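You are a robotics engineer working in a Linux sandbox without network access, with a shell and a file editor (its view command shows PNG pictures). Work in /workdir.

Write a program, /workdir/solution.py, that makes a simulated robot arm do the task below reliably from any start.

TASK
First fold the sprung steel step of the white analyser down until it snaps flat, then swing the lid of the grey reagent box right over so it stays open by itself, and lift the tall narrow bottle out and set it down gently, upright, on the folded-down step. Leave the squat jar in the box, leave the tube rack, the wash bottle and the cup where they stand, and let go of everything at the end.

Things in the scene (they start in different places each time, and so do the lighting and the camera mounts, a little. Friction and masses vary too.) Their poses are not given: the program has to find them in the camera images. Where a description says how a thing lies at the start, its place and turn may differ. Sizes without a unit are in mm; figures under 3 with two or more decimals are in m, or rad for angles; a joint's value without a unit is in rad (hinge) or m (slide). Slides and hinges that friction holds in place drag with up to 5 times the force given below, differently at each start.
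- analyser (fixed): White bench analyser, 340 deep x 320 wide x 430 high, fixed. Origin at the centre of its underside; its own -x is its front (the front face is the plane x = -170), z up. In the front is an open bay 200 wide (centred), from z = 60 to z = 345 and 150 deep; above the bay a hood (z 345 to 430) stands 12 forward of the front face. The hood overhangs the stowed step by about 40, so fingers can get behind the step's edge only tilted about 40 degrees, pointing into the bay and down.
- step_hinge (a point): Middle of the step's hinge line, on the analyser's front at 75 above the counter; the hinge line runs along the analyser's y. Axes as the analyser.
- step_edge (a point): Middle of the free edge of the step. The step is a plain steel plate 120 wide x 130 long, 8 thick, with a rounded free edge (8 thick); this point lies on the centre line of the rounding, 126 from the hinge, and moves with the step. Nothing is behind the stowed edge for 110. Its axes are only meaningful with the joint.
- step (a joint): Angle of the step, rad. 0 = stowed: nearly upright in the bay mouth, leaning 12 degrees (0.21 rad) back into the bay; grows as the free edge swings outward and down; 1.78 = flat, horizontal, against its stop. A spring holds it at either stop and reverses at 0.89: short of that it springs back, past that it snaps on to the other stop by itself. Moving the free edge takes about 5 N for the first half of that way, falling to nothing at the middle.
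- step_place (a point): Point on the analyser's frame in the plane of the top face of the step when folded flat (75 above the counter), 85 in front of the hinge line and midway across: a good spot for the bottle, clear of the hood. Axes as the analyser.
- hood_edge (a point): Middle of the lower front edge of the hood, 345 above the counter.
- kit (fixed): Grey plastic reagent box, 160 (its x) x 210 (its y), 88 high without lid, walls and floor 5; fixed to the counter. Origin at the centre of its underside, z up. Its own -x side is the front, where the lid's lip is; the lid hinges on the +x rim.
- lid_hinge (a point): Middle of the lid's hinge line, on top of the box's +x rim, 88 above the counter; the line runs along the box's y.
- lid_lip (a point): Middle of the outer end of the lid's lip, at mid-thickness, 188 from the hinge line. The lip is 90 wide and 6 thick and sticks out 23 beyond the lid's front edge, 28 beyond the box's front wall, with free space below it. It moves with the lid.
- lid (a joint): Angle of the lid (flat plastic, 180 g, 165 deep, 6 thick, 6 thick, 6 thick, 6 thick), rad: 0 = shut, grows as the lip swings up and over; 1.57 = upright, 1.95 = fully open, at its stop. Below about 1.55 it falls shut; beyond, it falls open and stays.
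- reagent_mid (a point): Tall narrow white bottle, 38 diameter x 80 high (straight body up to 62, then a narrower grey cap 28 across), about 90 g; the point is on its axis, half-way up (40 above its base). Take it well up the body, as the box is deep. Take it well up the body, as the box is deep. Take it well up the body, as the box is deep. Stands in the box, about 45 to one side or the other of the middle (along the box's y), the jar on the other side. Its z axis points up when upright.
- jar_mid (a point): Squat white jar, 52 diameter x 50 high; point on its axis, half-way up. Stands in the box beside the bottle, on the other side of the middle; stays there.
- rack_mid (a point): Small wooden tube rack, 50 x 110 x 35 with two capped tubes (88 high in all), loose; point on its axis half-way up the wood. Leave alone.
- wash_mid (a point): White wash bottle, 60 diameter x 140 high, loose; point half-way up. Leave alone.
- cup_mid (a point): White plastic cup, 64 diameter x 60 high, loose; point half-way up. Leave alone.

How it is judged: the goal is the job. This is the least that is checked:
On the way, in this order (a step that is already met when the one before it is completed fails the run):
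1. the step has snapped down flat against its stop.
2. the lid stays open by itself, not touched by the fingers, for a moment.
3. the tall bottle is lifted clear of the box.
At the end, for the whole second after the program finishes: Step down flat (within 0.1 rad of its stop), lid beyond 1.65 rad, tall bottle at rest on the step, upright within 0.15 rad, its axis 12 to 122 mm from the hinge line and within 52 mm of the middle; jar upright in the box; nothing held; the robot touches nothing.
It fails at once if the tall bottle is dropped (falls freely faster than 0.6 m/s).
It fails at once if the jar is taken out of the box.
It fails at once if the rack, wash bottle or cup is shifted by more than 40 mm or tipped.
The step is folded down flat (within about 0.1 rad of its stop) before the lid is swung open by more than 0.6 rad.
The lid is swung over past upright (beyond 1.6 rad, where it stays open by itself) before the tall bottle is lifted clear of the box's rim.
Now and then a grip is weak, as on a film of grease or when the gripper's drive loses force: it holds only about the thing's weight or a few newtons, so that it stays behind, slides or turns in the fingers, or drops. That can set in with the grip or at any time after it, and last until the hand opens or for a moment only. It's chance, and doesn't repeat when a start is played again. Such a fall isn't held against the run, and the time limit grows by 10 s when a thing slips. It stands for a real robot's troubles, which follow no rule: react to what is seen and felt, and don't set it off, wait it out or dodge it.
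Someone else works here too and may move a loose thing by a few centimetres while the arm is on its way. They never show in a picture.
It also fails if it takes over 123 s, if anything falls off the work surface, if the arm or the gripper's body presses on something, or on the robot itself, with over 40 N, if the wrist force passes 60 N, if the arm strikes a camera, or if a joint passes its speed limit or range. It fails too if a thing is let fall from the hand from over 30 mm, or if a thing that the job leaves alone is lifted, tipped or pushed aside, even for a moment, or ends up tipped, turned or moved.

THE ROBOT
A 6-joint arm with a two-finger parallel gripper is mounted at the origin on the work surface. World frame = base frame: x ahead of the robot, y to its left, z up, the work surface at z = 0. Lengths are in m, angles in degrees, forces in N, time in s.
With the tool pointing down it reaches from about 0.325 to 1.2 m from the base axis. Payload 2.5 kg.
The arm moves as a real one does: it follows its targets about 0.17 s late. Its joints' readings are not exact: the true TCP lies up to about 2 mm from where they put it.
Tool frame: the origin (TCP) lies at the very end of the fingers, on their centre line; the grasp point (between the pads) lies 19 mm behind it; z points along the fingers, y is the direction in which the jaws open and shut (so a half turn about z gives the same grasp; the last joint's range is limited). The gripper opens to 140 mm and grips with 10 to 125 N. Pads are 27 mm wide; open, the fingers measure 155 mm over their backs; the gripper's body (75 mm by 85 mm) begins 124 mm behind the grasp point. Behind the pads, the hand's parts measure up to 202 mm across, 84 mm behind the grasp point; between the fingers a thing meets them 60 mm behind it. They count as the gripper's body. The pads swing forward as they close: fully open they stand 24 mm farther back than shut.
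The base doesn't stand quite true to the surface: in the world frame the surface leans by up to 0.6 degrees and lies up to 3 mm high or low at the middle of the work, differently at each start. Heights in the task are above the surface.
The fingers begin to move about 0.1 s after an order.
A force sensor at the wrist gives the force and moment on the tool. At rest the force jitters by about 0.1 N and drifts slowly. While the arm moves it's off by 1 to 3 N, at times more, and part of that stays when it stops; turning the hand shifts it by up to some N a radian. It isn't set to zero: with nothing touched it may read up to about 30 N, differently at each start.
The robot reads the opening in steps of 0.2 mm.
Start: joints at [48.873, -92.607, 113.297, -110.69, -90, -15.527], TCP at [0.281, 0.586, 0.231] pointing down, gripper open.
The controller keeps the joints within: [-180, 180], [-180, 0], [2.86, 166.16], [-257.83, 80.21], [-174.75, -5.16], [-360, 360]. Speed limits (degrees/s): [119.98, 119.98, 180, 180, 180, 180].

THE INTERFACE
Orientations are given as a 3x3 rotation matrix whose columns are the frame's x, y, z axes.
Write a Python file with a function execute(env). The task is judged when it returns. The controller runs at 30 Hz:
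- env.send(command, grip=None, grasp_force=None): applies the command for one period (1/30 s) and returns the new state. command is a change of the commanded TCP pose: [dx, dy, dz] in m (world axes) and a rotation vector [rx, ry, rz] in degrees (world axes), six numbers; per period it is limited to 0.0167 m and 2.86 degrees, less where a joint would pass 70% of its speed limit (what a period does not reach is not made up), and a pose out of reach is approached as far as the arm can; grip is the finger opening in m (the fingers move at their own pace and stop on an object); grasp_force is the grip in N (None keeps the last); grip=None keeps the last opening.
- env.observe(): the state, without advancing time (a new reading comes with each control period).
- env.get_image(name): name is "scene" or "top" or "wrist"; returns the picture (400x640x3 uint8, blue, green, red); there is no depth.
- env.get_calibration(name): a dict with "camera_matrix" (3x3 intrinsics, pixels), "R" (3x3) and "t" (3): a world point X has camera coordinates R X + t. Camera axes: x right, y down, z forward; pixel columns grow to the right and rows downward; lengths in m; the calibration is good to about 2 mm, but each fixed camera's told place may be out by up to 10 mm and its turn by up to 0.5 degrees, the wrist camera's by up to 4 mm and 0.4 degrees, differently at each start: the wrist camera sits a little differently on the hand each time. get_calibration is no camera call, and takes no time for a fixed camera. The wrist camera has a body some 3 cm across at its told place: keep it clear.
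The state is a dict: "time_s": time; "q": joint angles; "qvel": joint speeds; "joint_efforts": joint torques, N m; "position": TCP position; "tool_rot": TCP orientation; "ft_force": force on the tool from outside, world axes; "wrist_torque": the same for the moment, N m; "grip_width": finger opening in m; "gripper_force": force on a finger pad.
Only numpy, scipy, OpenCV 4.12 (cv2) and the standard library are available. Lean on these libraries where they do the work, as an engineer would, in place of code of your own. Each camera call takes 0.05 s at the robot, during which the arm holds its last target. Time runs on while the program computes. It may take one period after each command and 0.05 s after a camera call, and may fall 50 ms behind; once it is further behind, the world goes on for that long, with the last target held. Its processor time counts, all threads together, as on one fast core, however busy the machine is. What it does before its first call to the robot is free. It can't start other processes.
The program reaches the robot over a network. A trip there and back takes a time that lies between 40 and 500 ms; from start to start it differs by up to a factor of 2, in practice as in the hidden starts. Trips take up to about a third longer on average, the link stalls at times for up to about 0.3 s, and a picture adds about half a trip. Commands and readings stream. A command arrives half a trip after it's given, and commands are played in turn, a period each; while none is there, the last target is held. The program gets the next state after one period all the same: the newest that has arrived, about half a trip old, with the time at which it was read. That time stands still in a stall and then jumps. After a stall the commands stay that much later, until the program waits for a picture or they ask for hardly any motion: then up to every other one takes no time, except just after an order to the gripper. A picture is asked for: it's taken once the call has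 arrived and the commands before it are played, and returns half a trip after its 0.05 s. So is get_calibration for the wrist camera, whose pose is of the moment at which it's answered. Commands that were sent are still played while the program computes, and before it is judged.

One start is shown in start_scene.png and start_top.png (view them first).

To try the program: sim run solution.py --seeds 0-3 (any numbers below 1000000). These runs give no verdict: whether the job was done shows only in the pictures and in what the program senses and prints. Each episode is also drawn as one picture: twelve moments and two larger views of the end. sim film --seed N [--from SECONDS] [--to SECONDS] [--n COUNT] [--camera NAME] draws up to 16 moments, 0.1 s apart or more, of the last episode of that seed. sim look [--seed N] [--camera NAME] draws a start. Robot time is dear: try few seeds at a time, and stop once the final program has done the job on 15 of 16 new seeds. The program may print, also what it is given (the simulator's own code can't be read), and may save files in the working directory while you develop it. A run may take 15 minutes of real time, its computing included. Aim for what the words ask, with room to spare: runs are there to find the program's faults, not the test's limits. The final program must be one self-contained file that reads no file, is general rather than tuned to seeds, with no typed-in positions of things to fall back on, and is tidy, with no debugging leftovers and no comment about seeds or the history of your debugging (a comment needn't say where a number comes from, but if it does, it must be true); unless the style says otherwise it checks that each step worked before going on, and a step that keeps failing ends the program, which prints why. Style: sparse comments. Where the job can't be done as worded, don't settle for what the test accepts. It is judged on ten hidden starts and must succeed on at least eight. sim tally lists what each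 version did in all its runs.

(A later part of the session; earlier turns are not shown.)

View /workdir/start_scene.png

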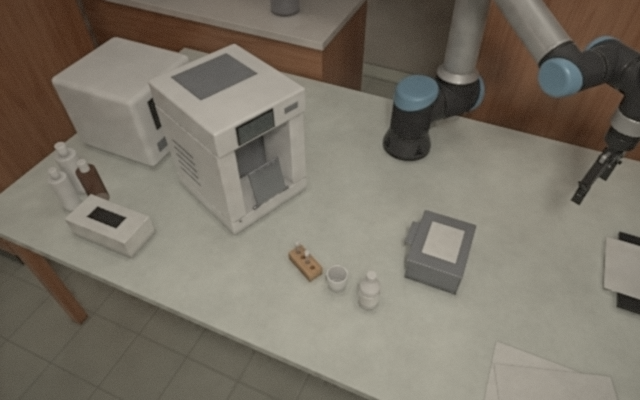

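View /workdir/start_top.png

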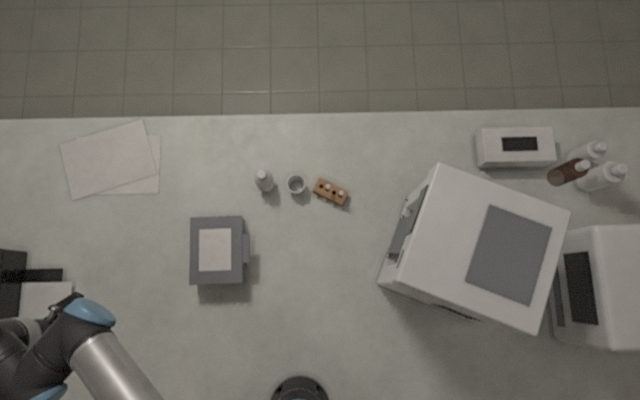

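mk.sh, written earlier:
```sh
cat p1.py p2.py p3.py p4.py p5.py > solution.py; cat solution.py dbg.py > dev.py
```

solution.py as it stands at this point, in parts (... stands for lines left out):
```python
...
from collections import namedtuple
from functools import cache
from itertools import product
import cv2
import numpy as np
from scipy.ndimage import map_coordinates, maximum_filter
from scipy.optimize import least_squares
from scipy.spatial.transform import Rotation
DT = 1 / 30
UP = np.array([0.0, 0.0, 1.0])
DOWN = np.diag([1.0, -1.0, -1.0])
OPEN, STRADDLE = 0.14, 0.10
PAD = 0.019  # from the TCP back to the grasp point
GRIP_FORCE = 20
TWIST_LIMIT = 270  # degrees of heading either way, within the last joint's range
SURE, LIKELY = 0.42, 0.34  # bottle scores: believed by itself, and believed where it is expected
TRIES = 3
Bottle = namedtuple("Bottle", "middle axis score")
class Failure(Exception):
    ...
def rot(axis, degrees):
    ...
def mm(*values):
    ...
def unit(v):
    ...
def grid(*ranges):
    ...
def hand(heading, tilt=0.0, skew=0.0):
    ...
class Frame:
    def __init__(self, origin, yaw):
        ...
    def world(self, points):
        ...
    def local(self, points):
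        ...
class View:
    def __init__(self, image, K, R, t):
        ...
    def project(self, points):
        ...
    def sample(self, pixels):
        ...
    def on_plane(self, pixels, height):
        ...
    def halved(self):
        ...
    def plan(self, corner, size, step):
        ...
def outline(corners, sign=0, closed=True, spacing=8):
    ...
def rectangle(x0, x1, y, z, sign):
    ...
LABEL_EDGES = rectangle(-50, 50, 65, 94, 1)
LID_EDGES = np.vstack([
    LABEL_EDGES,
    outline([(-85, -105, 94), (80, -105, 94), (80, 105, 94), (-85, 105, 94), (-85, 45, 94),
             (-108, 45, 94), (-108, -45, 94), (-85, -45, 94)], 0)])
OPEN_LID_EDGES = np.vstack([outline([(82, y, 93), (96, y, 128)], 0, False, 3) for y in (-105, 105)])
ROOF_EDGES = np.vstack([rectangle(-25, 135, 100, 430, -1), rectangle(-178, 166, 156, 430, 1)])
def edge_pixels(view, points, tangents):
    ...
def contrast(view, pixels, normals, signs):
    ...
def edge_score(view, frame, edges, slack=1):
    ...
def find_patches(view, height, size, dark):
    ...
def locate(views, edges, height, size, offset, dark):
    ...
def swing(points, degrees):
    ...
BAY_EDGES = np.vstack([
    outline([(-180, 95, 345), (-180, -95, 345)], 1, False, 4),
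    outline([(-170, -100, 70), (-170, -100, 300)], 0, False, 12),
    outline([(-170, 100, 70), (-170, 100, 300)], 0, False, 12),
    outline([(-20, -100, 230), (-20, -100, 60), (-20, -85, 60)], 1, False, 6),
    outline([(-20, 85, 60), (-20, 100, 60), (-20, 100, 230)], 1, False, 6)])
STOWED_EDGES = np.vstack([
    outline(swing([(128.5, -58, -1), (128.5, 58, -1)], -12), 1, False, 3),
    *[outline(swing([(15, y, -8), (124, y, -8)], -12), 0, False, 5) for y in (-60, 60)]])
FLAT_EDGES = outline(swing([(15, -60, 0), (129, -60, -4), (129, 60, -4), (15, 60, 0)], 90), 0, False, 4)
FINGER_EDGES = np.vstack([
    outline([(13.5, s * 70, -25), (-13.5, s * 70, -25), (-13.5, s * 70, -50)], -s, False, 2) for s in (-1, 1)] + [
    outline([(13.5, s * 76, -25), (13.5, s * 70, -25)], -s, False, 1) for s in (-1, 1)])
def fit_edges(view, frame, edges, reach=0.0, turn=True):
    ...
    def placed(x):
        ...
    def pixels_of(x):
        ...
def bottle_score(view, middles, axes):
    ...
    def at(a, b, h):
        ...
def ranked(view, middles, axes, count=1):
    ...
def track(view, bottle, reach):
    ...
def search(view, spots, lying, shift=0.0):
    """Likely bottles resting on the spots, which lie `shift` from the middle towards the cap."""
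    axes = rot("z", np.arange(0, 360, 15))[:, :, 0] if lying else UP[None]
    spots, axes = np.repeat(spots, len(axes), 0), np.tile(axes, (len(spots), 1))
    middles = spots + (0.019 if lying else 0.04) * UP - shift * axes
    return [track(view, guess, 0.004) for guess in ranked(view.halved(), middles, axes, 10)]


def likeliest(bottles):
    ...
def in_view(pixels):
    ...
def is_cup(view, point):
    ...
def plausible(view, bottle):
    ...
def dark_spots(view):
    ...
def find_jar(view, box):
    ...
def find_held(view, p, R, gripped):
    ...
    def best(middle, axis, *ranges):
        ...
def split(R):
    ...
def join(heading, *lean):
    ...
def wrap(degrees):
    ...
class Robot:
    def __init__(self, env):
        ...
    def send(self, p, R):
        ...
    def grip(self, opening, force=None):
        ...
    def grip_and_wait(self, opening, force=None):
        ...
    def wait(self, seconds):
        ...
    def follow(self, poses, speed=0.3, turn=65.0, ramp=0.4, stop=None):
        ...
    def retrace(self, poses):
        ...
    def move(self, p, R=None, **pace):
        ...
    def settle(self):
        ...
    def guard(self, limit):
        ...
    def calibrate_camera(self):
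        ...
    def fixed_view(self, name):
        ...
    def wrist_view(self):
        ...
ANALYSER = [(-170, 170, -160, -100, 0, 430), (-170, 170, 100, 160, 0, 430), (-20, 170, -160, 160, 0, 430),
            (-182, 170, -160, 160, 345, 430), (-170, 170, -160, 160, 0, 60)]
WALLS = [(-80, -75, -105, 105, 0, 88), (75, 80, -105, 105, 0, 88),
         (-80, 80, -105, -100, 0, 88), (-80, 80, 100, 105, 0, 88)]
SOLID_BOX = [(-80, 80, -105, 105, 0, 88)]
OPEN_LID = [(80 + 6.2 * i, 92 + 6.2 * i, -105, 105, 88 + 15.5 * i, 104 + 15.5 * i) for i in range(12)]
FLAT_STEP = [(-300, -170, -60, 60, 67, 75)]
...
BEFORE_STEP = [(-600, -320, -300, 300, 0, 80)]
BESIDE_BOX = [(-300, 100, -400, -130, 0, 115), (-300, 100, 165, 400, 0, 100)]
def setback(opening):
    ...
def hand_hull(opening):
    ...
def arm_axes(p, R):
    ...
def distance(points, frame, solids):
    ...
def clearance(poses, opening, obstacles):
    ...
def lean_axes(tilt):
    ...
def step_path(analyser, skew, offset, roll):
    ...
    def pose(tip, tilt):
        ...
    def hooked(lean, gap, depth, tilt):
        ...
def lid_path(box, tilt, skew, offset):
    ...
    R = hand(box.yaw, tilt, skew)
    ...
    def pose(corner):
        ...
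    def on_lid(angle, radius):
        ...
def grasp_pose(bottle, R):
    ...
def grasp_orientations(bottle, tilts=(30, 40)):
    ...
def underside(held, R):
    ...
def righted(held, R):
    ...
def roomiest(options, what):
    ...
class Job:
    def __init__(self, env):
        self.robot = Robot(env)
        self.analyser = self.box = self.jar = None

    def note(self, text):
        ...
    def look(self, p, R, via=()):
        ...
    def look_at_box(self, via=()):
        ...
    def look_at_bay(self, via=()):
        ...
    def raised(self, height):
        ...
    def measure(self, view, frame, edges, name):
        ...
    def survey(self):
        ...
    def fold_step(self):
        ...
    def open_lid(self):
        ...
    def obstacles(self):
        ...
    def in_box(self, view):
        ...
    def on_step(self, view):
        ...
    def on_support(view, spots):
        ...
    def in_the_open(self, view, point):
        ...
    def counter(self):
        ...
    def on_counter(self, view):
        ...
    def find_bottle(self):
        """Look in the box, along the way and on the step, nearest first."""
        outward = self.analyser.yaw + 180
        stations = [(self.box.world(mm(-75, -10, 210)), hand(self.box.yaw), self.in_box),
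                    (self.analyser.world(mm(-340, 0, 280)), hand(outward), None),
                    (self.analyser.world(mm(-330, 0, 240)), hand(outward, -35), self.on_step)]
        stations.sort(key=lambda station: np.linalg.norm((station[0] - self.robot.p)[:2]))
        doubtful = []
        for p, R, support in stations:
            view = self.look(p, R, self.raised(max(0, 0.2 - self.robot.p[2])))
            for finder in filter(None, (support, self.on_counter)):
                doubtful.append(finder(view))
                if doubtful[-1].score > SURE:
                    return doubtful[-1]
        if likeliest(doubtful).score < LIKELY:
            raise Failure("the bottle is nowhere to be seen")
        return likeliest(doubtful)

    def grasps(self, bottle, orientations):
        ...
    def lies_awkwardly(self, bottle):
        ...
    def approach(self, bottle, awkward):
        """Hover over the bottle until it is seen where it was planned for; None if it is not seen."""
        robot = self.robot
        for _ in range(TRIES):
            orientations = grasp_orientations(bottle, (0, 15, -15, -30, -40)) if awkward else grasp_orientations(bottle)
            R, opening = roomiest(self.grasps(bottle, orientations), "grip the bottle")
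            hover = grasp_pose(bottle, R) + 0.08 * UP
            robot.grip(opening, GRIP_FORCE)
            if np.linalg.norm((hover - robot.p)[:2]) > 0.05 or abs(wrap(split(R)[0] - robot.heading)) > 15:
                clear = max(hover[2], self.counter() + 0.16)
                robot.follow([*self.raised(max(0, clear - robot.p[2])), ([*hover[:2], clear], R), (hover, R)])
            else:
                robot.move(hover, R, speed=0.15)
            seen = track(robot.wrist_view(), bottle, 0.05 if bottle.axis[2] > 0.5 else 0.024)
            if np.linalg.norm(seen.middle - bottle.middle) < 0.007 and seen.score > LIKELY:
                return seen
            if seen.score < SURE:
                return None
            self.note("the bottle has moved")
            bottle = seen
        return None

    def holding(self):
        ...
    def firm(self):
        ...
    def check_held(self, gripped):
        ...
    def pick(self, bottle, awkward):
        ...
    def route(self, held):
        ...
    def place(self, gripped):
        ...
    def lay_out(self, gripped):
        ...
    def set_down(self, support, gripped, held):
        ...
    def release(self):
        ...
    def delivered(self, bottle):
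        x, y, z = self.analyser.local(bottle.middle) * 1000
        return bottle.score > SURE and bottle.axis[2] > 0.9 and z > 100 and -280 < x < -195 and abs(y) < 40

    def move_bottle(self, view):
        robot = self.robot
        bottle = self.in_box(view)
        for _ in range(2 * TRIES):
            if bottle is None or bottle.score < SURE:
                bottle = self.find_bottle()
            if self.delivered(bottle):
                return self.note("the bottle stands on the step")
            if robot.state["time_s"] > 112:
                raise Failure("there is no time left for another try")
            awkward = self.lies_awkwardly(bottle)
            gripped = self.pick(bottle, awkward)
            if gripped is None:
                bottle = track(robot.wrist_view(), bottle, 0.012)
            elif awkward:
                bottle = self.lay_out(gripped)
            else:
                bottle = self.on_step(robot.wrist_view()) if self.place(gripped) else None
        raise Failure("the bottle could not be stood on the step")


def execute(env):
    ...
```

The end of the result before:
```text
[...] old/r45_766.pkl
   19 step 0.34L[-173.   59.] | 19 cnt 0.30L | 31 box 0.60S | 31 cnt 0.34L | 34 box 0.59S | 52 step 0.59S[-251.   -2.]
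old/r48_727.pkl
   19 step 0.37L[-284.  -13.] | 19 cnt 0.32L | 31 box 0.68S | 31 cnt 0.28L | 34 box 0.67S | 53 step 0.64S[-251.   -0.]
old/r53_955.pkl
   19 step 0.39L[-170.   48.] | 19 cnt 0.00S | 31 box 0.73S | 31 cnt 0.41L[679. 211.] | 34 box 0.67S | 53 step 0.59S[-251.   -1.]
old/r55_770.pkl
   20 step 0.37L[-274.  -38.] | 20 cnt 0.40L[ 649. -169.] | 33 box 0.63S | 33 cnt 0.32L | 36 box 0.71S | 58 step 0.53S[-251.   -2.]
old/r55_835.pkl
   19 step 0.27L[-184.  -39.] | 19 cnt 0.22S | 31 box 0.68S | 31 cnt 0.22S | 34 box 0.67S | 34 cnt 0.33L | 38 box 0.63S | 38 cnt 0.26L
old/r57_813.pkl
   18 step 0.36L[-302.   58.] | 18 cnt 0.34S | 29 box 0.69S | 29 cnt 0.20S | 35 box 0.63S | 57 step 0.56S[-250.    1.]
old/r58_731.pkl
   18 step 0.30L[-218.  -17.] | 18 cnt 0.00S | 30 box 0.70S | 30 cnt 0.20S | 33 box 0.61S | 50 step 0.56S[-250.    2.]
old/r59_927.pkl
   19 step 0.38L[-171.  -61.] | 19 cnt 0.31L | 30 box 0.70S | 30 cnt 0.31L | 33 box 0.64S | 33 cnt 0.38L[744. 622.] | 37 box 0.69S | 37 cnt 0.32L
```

```bash
cd /workdir; python3 - <<'E'
s=open('p2b.py').read()
s=s.replace('''    return [track(view, guess, 0.004) for guess in ranked(view.halved(), middles, axes, 10)]
''','''    found = [track(view, guess, 0.004) for guess in ranked(view.halved(), middles, axes, 10)]
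    # A lying outline has more ways to match by chance.
    return [bottle._replace(score=bottle.score - 0.05 * lying) for bottle in found]
''')
open('p2b.py','w').write(s)
s=open('p5.py').read()
s=s.replace("self.analyser = self.box = self.jar = None\n","self.analyser = self.box = self.jar = None\n        self.mistaken = []\n")
s=s.replace('''                doubtful.append(finder(view))
                if doubtful[-1].score > SURE:
                    return doubtful[-1]
''','''                bottle = finder(view)
                if any(np.linalg.norm(bottle.middle - spot) < 0.01 for spot in self.mistaken):
                    continue
                if bottle.score > SURE or self.delivered(bottle):
                    return bottle
                doubtful.append(bottle)
''')
s=s.replace('''            if seen.score < SURE:
                return None
''','''            if seen.score < SURE:
                self.mistaken.append(bottle.middle)
                return None
''')
s=s.replace("return bottle.score > SURE and bottle.axis[2] > 0.9","return bottle.score > LIKELY and bottle.axis[2] > 0.9")
s=s.replace("if bottle is None or bottle.score < SURE:","if bottle is None or (bottle.score < SURE and not self.delivered(bottle)):")
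s=s.replace("for _ in range(2 * TRIES):\n            if bottle is None","for _ in range(3 * TRIES):\n            if bottle is None")
open('p5.py','w').write(s)
E
sh mk.sh; for c in "11 0" "12 8"; do set -- $c; (cat solution.py; echo "FR=[$2]"; cat drop.py dbg.py) > devdrop$1.py; sim run devdrop$1.py --seeds $1; done; cat solution.py
```

```text
seed 11: ran (55.17 s, 1.26 s of it while the program computed)
  peaks (forces smoothed over 0.04 s; joint_speed as a share of its limit): {'wrist_N': 6.91, 'joint_speed': 0.4}
  printed:
     21.2 s  the step is flat
     33.8 s  the lid is open
     40.8 s  the grip is weak
    test drop at waypoint 0
     49.0 s  the bottle has slipped out
    found Bottle(middle=array([0.5401, 0.2974, 0.0186]), axis=array([0.3502, 0.9367, 0.    ]), score=np.float64(0.7427437635842611)) 52.075
    Stopped: there is no room to grip the bottle
    log r54_754
seed 11 drawn, picture: /workdir/pics/film_35_11.png
1 run
seed 12: ran (76.3 s, 1.96 s of it while the program computed)
  peaks (forces smoothed over 0.04 s; joint_speed as a share of its limit): {'wrist_N': 15.15, 'joint_speed': 0.52}
  printed:
     20.9 s  the step is flat
     33.3 s  the lid is open
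    test drop at waypoint 8
     49.1 s  the bottle has slipped out
    found Bottle(middle=array([ 0.4767, -0.1014,  0.115 ]), axis=array([0., 0., 1.]), score=np.float64(0.4804440898543741)) 51.8667
     73.2 s  the bottle stands on the step
    log r48_751
seed 12 drawn, picture: /workdir/pics/film_36_12.png
1 run
"""Fold the analyser's step down, open the reagent box and stand the tall bottle on the step."""
from collections import namedtuple
from functools import cache
from itertools import product

import cv2
import numpy as np
from scipy.ndimage import map_coordinates, maximum_filter
from scipy.optimize import least_squares
from scipy.spatial.transform import Rotation

DT = 1 / 30
UP = np.array([0.0, 0.0, 1.0])
DOWN = np.diag([1.0, -1.0, -1.0])
OPEN, STRADDLE = 0.14, 0.10
PAD = 0.019  # from the TCP back to the grasp point
GRIP_FORCE = 20
TWIST_LIMIT = 270  # degrees of heading either way, within the last joint's range
SURE, LIKELY = 0.42, 0.34  # bottle scores: believed by itself, and believed where it is expected
TRIES = 3


Bottle = namedtuple("Bottle", "middle axis score")


class Failure(Exception):
    pass


def rot(axis, degrees):
    return Rotation.from_euler(axis, degrees, degrees=True).as_matrix()


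def mm(*values):
    return np.array(values, float) / 1000


def unit(v):
    return v / np.maximum(np.linalg.norm(v, axis=-1, keepdims=True), 1e-9)


def grid(*ranges):
    """All combinations of offsets for (reach, step) ranges about zero."""
    return np.array(list(product(*[np.arange(-reach, reach + 1e-9, step) for reach, step in ranges])))


def hand(heading, tilt=0.0, skew=0.0):
    """Tool orientation with the fingers tilted towards `heading` and the camera on the upper side."""
    return rot("z", heading) @ rot("y", -tilt) @ DOWN @ rot("x", skew)


class Frame:
    def __init__(self, origin, yaw):
        self.origin, self.yaw, self.axes = np.array(origin, float), yaw, rot("z", yaw)

    def world(self, points):
        return points @ self.axes.T + self.origin

    def local(self, points):
        return (points - self.origin) @ self.axes


# ---------------------------------------------------------------- vision

class View:
    def __init__(self, image, K, R, t):
        self.image, self.K, self.R, self.t = image, np.array(K), np.array(R), np.array(t)
        self.grey = cv2.cvtColor(image, cv2.COLOR_BGR2GRAY)
        self.smooth = cv2.GaussianBlur(self.grey.astype(np.float32), (0, 0), 0.8)
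        self.level = float(np.percentile(self.grey, 70))
        self.centre = -self.R.T @ self.t

    def project(self, points):
        p = (points @ self.R.T + self.t) @ self.K.T
        return p[..., :2] / np.maximum(p[..., 2:], 1e-3)

    def sample(self, pixels):
        return map_coordinates(self.smooth, [pixels[..., 1], pixels[..., 0]], order=1, mode="nearest")

    def on_plane(self, pixels, height):
        rays = np.c_[pixels, np.ones(len(pixels))] @ np.linalg.inv(self.K).T @ self.R
        return self.centre + rays * (height - self.centre[2]) / rays[:, 2:]

    def halved(self):
        return View(cv2.pyrDown(self.image), np.diag([0.5, 0.5, 1]) @ self.K, self.R, self.t)

    def plan(self, corner, size, step):
        """The picture laid out on the horizontal plane through `corner`."""
        H = self.K @ np.c_[self.R[:, :2] * step, self.R @ corner + self.t]
        return cv2.warpPerspective(self.grey, H, size, flags=cv2.INTER_LINEAR | cv2.WARP_INVERSE_MAP)


def outline(corners, sign=0, closed=True, spacing=8):
    """Rows of point, tangent and sign; sign 1 means brighter on the left of the line."""
    corners = np.array(corners, float)
    ends = np.roll(corners, -1, 0) if closed else corners[1:]
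    rows = []
    for a, b in zip(corners, ends):
        length = np.linalg.norm(b - a)
        n = max(2, int(length / spacing))
        rows += [[*(a + (b - a) * (i + 1) / (n + 1)) / 1000, *(b - a) / length, sign] for i in range(n)]
    return np.array(rows)


def rectangle(x0, x1, y, z, sign):
    return outline([(x0, -y, z), (x1, -y, z), (x1, y, z), (x0, y, z)], sign)


LABEL_EDGES = rectangle(-50, 50, 65, 94, 1)
LID_EDGES = np.vstack([
    LABEL_EDGES,
    outline([(-85, -105, 94), (80, -105, 94), (80, 105, 94), (-85, 105, 94), (-85, 45, 94),
             (-108, 45, 94), (-108, -45, 94), (-85, -45, 94)], 0)])
OPEN_LID_EDGES = np.vstack([outline([(82, y, 93), (96, y, 128)], 0, False, 3) for y in (-105, 105)])
ROOF_EDGES = np.vstack([rectangle(-25, 135, 100, 430, -1), rectangle(-178, 166, 156, 430, 1)])


def edge_pixels(view, points, tangents):
    pixels = view.project(points)
    along = view.project(points + 1e-3 * tangents) - pixels
    normals = along[..., ::-1] * [1, -1] / np.linalg.norm(along, axis=-1, keepdims=True)
    return pixels, normals


def contrast(view, pixels, normals, signs):
    step = (view.sample(pixels + normals) - view.sample(pixels - normals)) / view.level
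    return np.where(signs == 0, np.abs(step), step * signs)


def edge_score(view, frame, edges, slack=1):
    """Mean edge evidence, 0 to 1, within `slack` pixels of the model's edges."""
    pixels, normals = edge_pixels(view, frame.world(edges[:, :3]), edges[:, 3:6] @ frame.axes.T)
    offsets = np.arange(-slack, slack + 1)[:, None, None]
    return np.tanh(contrast(view, pixels + offsets * normals, normals, edges[:, 6]).max(0) / 0.08).mean()


def find_patches(view, height, size, dark):
    """Centres and headings of rectangular patches of a given size on a horizontal plane."""
    step, corner = 0.003, np.array([0.1, -1.0, height])
    plan = cv2.GaussianBlur(view.plan(corner, (370, 670), step), (0, 0), 0.7)
    for level in range(24, 240, 4):
        mask = (plan < level) if dark else (plan > level)
        for contour in cv2.findContours(mask.astype(np.uint8), cv2.RETR_LIST, cv2.CHAIN_APPROX_SIMPLE)[0]:
            if len(contour) < 4:
                continue
            (u, v), (w, h), angle = cv2.minAreaRect(contour)
            if w > h:
                w, h, angle = h, w, angle + 90
            if np.abs(np.array([w, h]) * step / size - 1).max() < 0.12 and cv2.contourArea(contour) > 0.86 * w * h:
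                yield corner[:2] + step * np.array([u, v]), angle


def locate(views, edges, height, size, offset, dark):
    """Rough frame of a fixture from the patch on its top, averaged over the fixed cameras."""
    found = []
    for view in views:
        frames = [Frame([*(centre - rot("z", yaw)[:2, 0] * offset), 0], yaw)
                  for centre, angle in find_patches(view, height, size, dark) for yaw in (angle, angle - 180)]
        scored = [(edge_score(view, frame, edges), frame) for frame in frames]
        found += [max(scored, key=lambda item: item[0])] if scored else []
    if not found:
        return None
    best = max(found, key=lambda item: item[0])[1]
    near = [f.origin for _, f in found if np.linalg.norm(f.origin - best.origin) < 0.045]
    return Frame(np.mean(near, 0), best.yaw)


def swing(points, degrees):
    """Points of the step (mm along it, across it, above its upper face when flat) at a lean from upright."""
    a = np.radians(degrees)
    basis = np.array([[-np.sin(a), 0, np.cos(a)], [0, 1, 0], [np.cos(a), 0, np.sin(a)]])
    return np.array(points, float) @ basis + [-170, 0, 75]


BAY_EDGES = np.vstack([
    outline([(-180, 95, 345), (-180, -95, 345)], 1, False, 4),
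    outline([(-170, -100, 70), (-170, -100, 300)], 0, False, 12),
    outline([(-170, 100, 70), (-170, 100, 300)], 0, False, 12),
    outline([(-20, -100, 230), (-20, -100, 60), (-20, -85, 60)], 1, False, 6),
    outline([(-20, 85, 60), (-20, 100, 60), (-20, 100, 230)], 1, False, 6)])
STOWED_EDGES = np.vstack([
    outline(swing([(128.5, -58, -1), (128.5, 58, -1)], -12), 1, False, 3),
    *[outline(swing([(15, y, -8), (124, y, -8)], -12), 0, False, 5) for y in (-60, 60)]])
FLAT_EDGES = outline(swing([(15, -60, 0), (129, -60, -4), (129, 60, -4), (15, 60, 0)], 90), 0, False, 4)
FINGER_EDGES = np.vstack([
    outline([(13.5, s * 70, -25), (-13.5, s * 70, -25), (-13.5, s * 70, -50)], -s, False, 2) for s in (-1, 1)] + [
    outline([(13.5, s * 76, -25), (13.5, s * 70, -25)], -s, False, 1) for s in (-1, 1)])


def fit_edges(view, frame, edges, reach=0.0, turn=True):
    """Refine a frame on the picture's edges; also returns the share of the model's edges found."""
    def placed(x):
        return Frame(frame.origin + x[:3], frame.yaw + 400 * x[3] * turn)

    def pixels_of(x):
        f = placed(x)
        return edge_pixels(view, f.world(edges[:, :3]), edges[:, 3:6] @ f.axes.T)

    x = np.zeros(4)
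    if reach:
        shifts = grid((reach, 0.003), (reach, 0.003), (0.009, 0.003))
        pixels = view.project(frame.world(edges[::2, :3]) + shifts[:, None])
        evidence = contrast(view, pixels, 1.5 * pixels_of(x)[1][::2], edges[::2, 6])
        x[:3] = shifts[np.argmax(np.tanh(evidence / 0.15).mean(1))]
    for window in (5, 3, 2, 2):
        offsets = np.arange(-window, window + 0.01, 0.25)
        pixels, normals = pixels_of(x)
        profile = contrast(view, pixels + offsets[:, None, None] * normals, normals, edges[:, 6])
        peak = profile.argmax(0)
        weight = np.tanh(profile.max(0).clip(0) / 0.1) * (peak > 0) * (peak < len(offsets) - 1)
        marks = pixels + offsets[peak, None] * normals
        x = least_squares(lambda x: np.r_[((pixels_of(x)[0] - marks) * normals).sum(1) * weight, 20 * x],
                          x, loss="cauchy", f_scale=0.5, x_scale=0.001).x
    return placed(x), np.mean(weight > 0.3)


def bottle_score(view, middles, axes):
    """How well the picture shows the bottle's outline and grey cap, for each pose."""
    middles, axes = middles[:, None], axes[:, None]
    sight = (view.centre - middles) * 1000
    high = (sight * axes).sum(-1, keepdims=True) + 40
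    near = unit(sight - (high - 40) * axes)
    wide = (sight * near).sum(-1, keepdims=True)
    side = np.cross(axes, near)
    angles = np.linspace(0, 2 * np.pi, 16, endpoint=False)[:, None]
    c, s = np.cos(angles), np.sin(angles)

    def at(a, b, h):
        return middles + (a * near + b * side + (h - 40) * axes) / 1000

    facing = np.broadcast_to(c > -0.1, (len(middles), 16, 1))
    behind_cap = np.hypot(19 * c + wide * 14 / np.maximum(high - 62, 1), 19 * s) < 15
    points, strokes = [], []
    for r, h, seen in ((14, 80, facing | (high > 80)), (19, 62, facing | ((high > 62) & ~behind_cap)),
                       (19, 0, (facing & (wide > 19)) | (high < 0))):
        points.append(at(r * c, r * s, h))
        strokes.append((c * side - s * near) * r * np.pi / 8 * seen)
    for r, heights in ((19, np.arange(5, 62, 9)), (14, np.array([66, 75]))):
        for sign in (-1, 1):
            points.append(at(0, sign * r, heights[:, None]))
            strokes.append(np.repeat(9 * axes, len(heights), 1))
    points, strokes = np.hstack(points), np.hstack(strokes)
    pixels = view.project(points)
    along = view.project(points + strokes / 1000) - pixels
    weight = np.linalg.norm(along, axis=-1)
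    normals = unit(along)[..., ::-1] * [1, -1]
    inward = np.sign(((view.project(middles) - pixels) * normals).sum(-1))
    one, other = view.sample(pixels + normals), view.sample(pixels - normals)
    step = inward * (one - other) / (0.4 * (one + other) + 0.2 * view.level)
    strength = np.maximum(step, -step * np.where(np.arange(step.shape[1]) < 16, 1, 0.4))
    edges = (weight * strength / (strength + 0.08)).sum(1) / weight.sum(1)

    cap = np.where(wide < 0.45 * (high - 80), at(9 * c, 9 * s, 80), at(13, 5 * s, 72 + 4 * c))
    body = np.hstack([np.where(high > 80, at(16.5 * c, 16.5 * s, 62), at(18, 5 * s, 55))[:, ::2],
                      at(17, 9 * s, 33 + 22 * c)[:, ::2]])
    cap = np.sort(view.sample(view.project(cap[:, ::2])), axis=1)[:, -2]
    body = np.sort(view.sample(view.project(body)), axis=1)[:, -4]
    return edges * (0.6 + 0.4 * np.clip((body - cap) / (body + 1) / 0.18, -1, 1))


def ranked(view, middles, axes, count=1):
    """The best-scoring poses that lie apart from one another."""
    scores = np.concatenate([bottle_score(view, middles[i:i + 2000], axes[i:i + 2000])
                             for i in range(0, len(middles), 2000)])
    found = []
    for _ in range(count):
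        i = np.argmax(scores)
        found.append(Bottle(middles[i], axes[i], scores[i]))
        scores[(np.linalg.norm(middles - middles[i], axis=1) < 0.01) & (axes @ axes[i] > 0.9)] = -1
    return found


def track(view, bottle, reach):
    """The bottle within `reach` of where it was, resting the same way on the same support."""
    lying = bottle.axis[2] < 0.5
    for reach, step, turn in ((reach, 0.002, (16, 4)), (0.002, 0.0005, (3, 1.5))):
        offsets = grid((reach, step), (reach, step), (0, 1), turn if lying else (0, 1))
        bottle = ranked(view, bottle.middle + offsets[:, :3], rot("z", offsets[:, 3]) @ bottle.axis)[0]
    return bottle


def search(view, spots, lying, shift=0.0):
    """Likely bottles resting on the spots, which lie `shift` from the middle towards the cap."""
    axes = rot("z", np.arange(0, 360, 15))[:, :, 0] if lying else UP[None]
    spots, axes = np.repeat(spots, len(axes), 0), np.tile(axes, (len(spots), 1))
    middles = spots + (0.019 if lying else 0.04) * UP - shift * axes
    found = [track(view, guess, 0.004) for guess in ranked(view.halved(), middles, axes, 10)]
    # A lying outline has more ways to match by chance.
    return [bottle._replace(score=bottle.score - 0.05 * lying) for bottle in found]


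def likeliest(bottles):
    return max(bottles, key=lambda bottle: bottle.score, default=Bottle(np.zeros(3), UP, 0.0))


def in_view(pixels):
    """Whether wrist camera pixels lie in the picture and clear of the open fingers."""
    u, v = pixels.T
    return (u > 3) & (u < 636) & (v > 3) & ((v < 210) | ((v < 315) & (u > 262) & (u < 435)))


def is_cup(view, point):
    """Whether the cup's bright rim runs round a point near this one."""
    centres = (point + grid((0.024, 0.002), (0.024, 0.002), (0, 1)))[:, None]
    ring = rot("z", np.arange(0, 360, 20))[:, :, 0]
    rim, inside = (view.sample(view.project(centres + radius * ring)) for radius in (0.0305, 0.025))
< truncated lines 332-719 >
...f flat > max(0.5, stowed):
                return self.note("the step is flat")
            self.note("the step is not down")
        raise Failure("the step would not fold down")

    def open_lid(self):
        robot = self.robot
        for _ in range(TRIES):
            obstacles = [(self.analyser, ANALYSER), (self.box, BESIDE_BOX)]
            options = []
            for tilt, skew, offset in product((25, 20), range(-30, 31, 10), (0, -20, 20)):
                path = lid_path(self.box, tilt, skew, offset)
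                awkward = 1e-4 * (abs(skew) + abs(offset) / 4 + 10 * (25 - tilt))
                options.append((min(clearance(path[:3], 0, obstacles), 0.035) - awkward, path))
            path = roomiest(options, "reach the lid")
            robot.grip(0, 30)
            robot.follow([(path[0][0] + 0.1 * UP, path[0][1]), path[0]])
            robot.settle()
            if (robot.follow(path[1:2], speed=0.1, stop=robot.guard(10))
                    and robot.follow(path[2:3], speed=0.03, stop=robot.guard(10))
                    and robot.follow(path[3:], speed=0.1, stop=robot.guard(15))):
                robot.wait(0.3)
                robot.move(robot.p + self.box.axes @ mm(-50, 0, 5))
            else:
                robot.retrace(path)
            view = self.look_at_box()
            if edge_score(view, self.box, OPEN_LID_EDGES, 4) > max(0.5, edge_score(view, self.box, LABEL_EDGES, 3)):
                self.note("the lid is open")
                return view
            self.note("the lid is not open")
            self.box = self.measure(view, self.box, LID_EDGES, "lid")
        raise Failure("the lid would not stay open")

    def obstacles(self):
        return [(self.analyser, ANALYSER + FLAT_STEP), (self.box, WALLS + OPEN_LID),
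                (Frame(self.jar, self.box.yaw), [(-24, 24, -24, 24, -55, 0)])]

    def in_box(self, view):
        self.jar = find_jar(view, self.box)
        spots = self.box.world(grid((0.056, 0.004), (0.08, 0.004), (0, 1)) + 0.005 * UP)
        return self.on_support(view, spots[np.linalg.norm((spots - self.jar)[:, :2], axis=1) > 0.038])

    def on_step(self, view):
        return self.on_support(view, self.analyser.world(grid((0.06, 0.004), (0.06, 0.004), (0, 1)) + mm(-238, 0, 75)))

    @staticmethod
    def on_support(view, spots):
        standing = likeliest(search(view, spots, lying=False))
        if standing.score > SURE + 0.05:
            return standing
        return likeliest([standing, *search(view, spots[::2], lying=True)])

    def in_the_open(self, view, point):
        sight = point + np.outer(np.linspace(0, 0.5, 12), view.centre - point)
        return (0.25 < np.hypot(*point[:2]) < 1.0 and distance(sight, self.analyser, ANALYSER + FLAT_STEP) > 0.004
                and distance(sight, self.box, OPEN_LID + SOLID_BOX) > 0.004)

    def counter(self):
        return (self.box.origin[2] + self.analyser.origin[2]) / 2

    def on_counter(self, view):
        pixels, found = dark_spots(view), []
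        for lying, cap in ((True, 0.019), (False, 0.076)):
            caps = [c for c in view.on_plane(pixels, self.counter() + cap) if self.in_the_open(view, c)][:16]
            if caps:
                spots = np.vstack([c - cap * UP + grid((0.012, 0.004), (0.012, 0.004), (0, 1)) for c in caps])
                found += search(view, spots, lying, 0.031 * lying)
        return likeliest(b for b in found if plausible(view, b) and self.in_the_open(view, b.middle))

    def find_bottle(self):
        """Look in the box, along the way and on the step, nearest first."""
        outward = self.analyser.yaw + 180
        stations = [(self.box.world(mm(-75, -10, 210)), hand(self.box.yaw), self.in_box),
                    (self.analyser.world(mm(-340, 0, 280)), hand(outward), None),
                    (self.analyser.world(mm(-330, 0, 240)), hand(outward, -35), self.on_step)]
        stations.sort(key=lambda station: np.linalg.norm((station[0] - self.robot.p)[:2]))
        doubtful = []
        for p, R, support in stations:
            view = self.look(p, R, self.raised(max(0, 0.2 - self.robot.p[2])))
            for finder in filter(None, (support, self.on_counter)):
                bottle = finder(view)
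                if any(np.linalg.norm(bottle.middle - spot) < 0.01 for spot in self.mistaken):
                    continue
                if bottle.score > SURE or self.delivered(bottle):
                    return bottle
                doubtful.append(bottle)
        if likeliest(doubtful).score < LIKELY:
            raise Failure("the bottle is nowhere to be seen")
        return likeliest(doubtful)

    def grasps(self, bottle, orientations):
        return [(min(clearance([(grasp_pose(bottle, R), R)], opening, self.obstacles()), 0.02)
                 - 1e-5 * abs(wrap(split(R)[0] - self.robot.heading)) - 0.4 * (0.066 - opening), (R, opening))
                for R, opening in product(orientations, (0.066, 0.054))]

    def lies_awkwardly(self, bottle):
        """Whether it lies so that no grip that could stand it on the step has room."""
        return bottle.axis[2] < 0.5 and max(room for room, _ in self.grasps(bottle, grasp_orientations(bottle))) < 0.006

    def approach(self, bottle, awkward):
        """Hover over the bottle until it is seen where it was planned for; None if it is not seen."""
        robot = self.robot
        for _ in range(TRIES):
            orientations = grasp_orientations(bottle, (0, 15, -15, -30, -40)) if awkward else grasp_orientations(bottle)
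            R, opening = roomiest(self.grasps(bottle, orientations), "grip the bottle")
            hover = grasp_pose(bottle, R) + 0.08 * UP
            robot.grip(opening, GRIP_FORCE)
            if np.linalg.norm((hover - robot.p)[:2]) > 0.05 or abs(wrap(split(R)[0] - robot.heading)) > 15:
                clear = max(hover[2], self.counter() + 0.16)
                robot.follow([*self.raised(max(0, clear - robot.p[2])), ([*hover[:2], clear], R), (hover, R)])
            else:
                robot.move(hover, R, speed=0.15)
            seen = track(robot.wrist_view(), bottle, 0.05 if bottle.axis[2] > 0.5 else 0.024)
            if np.linalg.norm(seen.middle - bottle.middle) < 0.007 and seen.score > LIKELY:
                return seen
            if seen.score < SURE:
                self.mistaken.append(bottle.middle)
                return None
            self.note("the bottle has moved")
            bottle = seen
        return None

    def holding(self):
        return 0.022 < self.robot.state["grip_width"] < 0.044

    def firm(self):
        return self.holding() and self.robot.state["gripper_force"] > 0.75 * GRIP_FORCE

    def check_held(self, gripped):
        return find_held(self.robot.wrist_view(), self.robot.p, self.robot.R, gripped)

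    def pick(self, bottle, awkward):
        """Grip and lift the bottle; returns its pose in the tool frame, or None with the hand empty."""
        robot = self.robot
        bottle = self.approach(bottle, awkward)
        if bottle is None:
            return self.note("the bottle is not where it was")
        R, hover = robot.R, robot.p
        p = grasp_pose(bottle, R)
        gripped = Bottle(R.T @ (bottle.middle - p), R.T @ bottle.axis, 1.0)
        support = p[2] + underside(gripped, R)
        if not robot.follow([(p + 0.07 * UP, R), (p, R)], speed=0.06, stop=robot.guard(6)):
            robot.move(hover, speed=0.1)
            return self.note("the fingers met something on the way down")
        robot.settle()
        for _ in range(TRIES):
            robot.grip_and_wait(0, GRIP_FORCE)
            if self.firm() or not self.holding():
                break
            self.note("the grip is weak")
            robot.grip_and_wait(0.054)
        if not self.firm():
            self.release()
            return self.note("the bottle was not gripped")
        for rise in (0.03, max(0.06, self.counter() + 0.135 - support)):
            robot.move(p + rise * UP, speed=0.12, ramp=0.5)
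            held = self.check_held(gripped)
            if not self.holding():
                return self.note("the bottle has slipped out")
            slid = held.score > LIKELY and underside(gripped, R) - underside(held, R) > 0.009
            if slid or not self.firm():
                self.set_down(support, gripped, held)
                return self.note("the bottle was slipping and has been put back")
        return gripped

    def route(self, held):
        """Poses from here to above the step, ending with the bottle upright."""
        robot = self.robot
        spot = self.analyser.world(mm(-250, 0, 75))
        start, lean = split(robot.R)[1:], split(righted(held, robot.R))[1:]
        options = []
        for turn in np.arange(-280, 281, 10):
            R = join(robot.heading + turn, *lean)
            p = spot + 0.04 * UP - R @ held.middle
            if abs(robot.heading + turn) < TWIST_LIMIT:
                options.append((min(clearance([(p, R)], 0.066, [(self.analyser, ANALYSER + BEFORE_STEP)]), 0.04)
                                - 4e-5 * abs(turn), turn, p))
        routes = []
        for room, turn, p in sorted(options, key=lambda option: -option[0])[:12]:
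            end = p + 0.06 * UP
            way = np.linalg.norm(end - robot.p)
            # The way bows towards the robot's base and is higher when the bottle has to be turned up.
            bow = -0.1 * way * unit(end * [1, 1, 0] + robot.p * [1, 1, 0]) + 0.07 * (1 - (robot.R @ held.axis)[2]) * UP
            poses = [(robot.p + s * (end - robot.p) + np.sin(np.pi * s) * bow,
                      join(robot.heading + s * turn, *(start + s * (lean - start)))) for s in np.linspace(0.1, 1, 10)]
            routes.append((min(room, clearance(poses, 0.038, self.obstacles()) - 4e-5 * abs(turn)), poses))
        return roomiest(routes, "carry the bottle to the step")

    def place(self, gripped):
        robot = self.robot
        held = gripped
        for _ in range(2):
            robot.follow(self.route(held), speed=0.25, turn=55, ramp=0.7, stop=lambda: not self.holding())
            robot.settle()
            if not self.holding():
                return self.note("the bottle has slipped out")
            held = self.check_held(gripped)
            if held.score < SURE or (robot.R @ held.axis)[2] > np.cos(np.radians(6)):
                break
            self.note("the bottle has turned in the fingers")
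        self.set_down(self.analyser.origin[2] + 0.075, gripped, held)
        return True

    def lay_out(self, gripped):
        """Lay the held bottle on the counter, turned so that it can be gripped from its cap's side."""
        robot = self.robot
        here = robot.p + robot.R @ gripped.middle
        between = (self.analyser.world(mm(-300, 0, 0)) + self.box.world(mm(-80, 0, 0))) / 2
        options = []
        for share, inward, turn in product((0, 0.5, 1), (0, 0.05), range(-180, 181, 15)):
            middle = here + share * (between - here) - inward * unit(between)
            middle[2] = self.counter() + 0.019
            R = rot("z", turn) @ robot.R
            laid = Bottle(middle, R @ gripped.axis, 1.0)
            p, next_R = middle - R @ gripped.middle, grasp_orientations(laid)[0]
            if abs(robot.heading + turn) < TWIST_LIMIT and distance(middle[None], self.box, SOLID_BOX) > 0.05:
                room = clearance([(p, R), (grasp_pose(laid, next_R), next_R)], 0.066, self.obstacles())
                options.append((min(room, 0.035) - 3e-5 * abs(turn) - 0.03 * np.linalg.norm((middle - here)[:2]),
                                (p, turn, laid)))
        p, turn, laid = roomiest(options, "turn the bottle round")
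        above = np.r_[p[:2], robot.p[2]]
        robot.follow([(robot.p + s * (above - robot.p), rot("z", s * turn) @ robot.R) for s in (0.25, 0.5, 0.75, 1)],
                     speed=0.2, stop=lambda: not self.holding())
        held = self.check_held(gripped)
        if not self.holding():
            return self.note("the bottle has slipped out")
        self.set_down(self.counter(), gripped, held)
        self.note("the fallen bottle has been turned round")
        return laid

    def set_down(self, support, gripped, held):
        """Lower the bottle until the support is felt, then let go."""
        robot = self.robot
        nominal, seen = (support - underside(bottle, robot.R) for bottle in (gripped, held))
        if held.score > LIKELY:
            highest, lowest = max(seen, nominal) + 0.006, max(seen - 0.018, nominal - 0.01)
        else:
            highest, lowest = nominal + 0.04, nominal - 0.01
        if robot.p[2] > highest + 0.07:
            robot.move([*robot.p[:2], highest + 0.04], speed=0.12)
        if robot.p[2] > highest:
            robot.move([*robot.p[:2], highest], speed=0.05, stop=robot.guard(5))
        robot.settle()
        free = robot.state["ft_force"][2]
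        while robot.p[2] > lowest + 0.0005 and self.holding():
            robot.move([*robot.p[:2], lowest], speed=0.0035, ramp=0.1,
                       stop=lambda: robot.state["ft_force"][2] > free + 1.3 or not self.holding())
            touch = robot.state["position"][2]
            robot.wait(0.4)
            if robot.state["ft_force"][2] > free + 0.4:
                robot.move([*robot.p[:2], max(robot.p[2], touch - 0.0005)], speed=0.01, ramp=0.1)
                break
        self.release()

    def release(self):
        robot = self.robot
        robot.grip_and_wait(0.058)
        robot.follow([(robot.p + 0.02 * UP, robot.R), (robot.p + 0.075 * UP - 0.02 * robot.R[:, 2], robot.R)], speed=0.12)

    def delivered(self, bottle):
        x, y, z = self.analyser.local(bottle.middle) * 1000
        return bottle.score > LIKELY and bottle.axis[2] > 0.9 and z > 100 and -280 < x < -195 and abs(y) < 40

    def move_bottle(self, view):
        robot = self.robot
        bottle = self.in_box(view)
        for _ in range(3 * TRIES):
            if bottle is None or (bottle.score < SURE and not self.delivered(bottle)):
                bottle = self.find_bottle()
            if self.delivered(bottle):
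                return self.note("the bottle stands on the step")
            if robot.state["time_s"] > 112:
                raise Failure("there is no time left for another try")
            awkward = self.lies_awkwardly(bottle)
            gripped = self.pick(bottle, awkward)
            if gripped is None:
                bottle = track(robot.wrist_view(), bottle, 0.012)
            elif awkward:
                bottle = self.lay_out(gripped)
            else:
                bottle = self.on_step(robot.wrist_view()) if self.place(gripped) else None
        raise Failure("the bottle could not be stood on the step")


def execute(env):
    job = Job(env)
    try:
        job.survey()
        job.fold_step()
        job.move_bottle(job.open_lid())
    except Failure as failure:
        print("Stopped:", failure)
```

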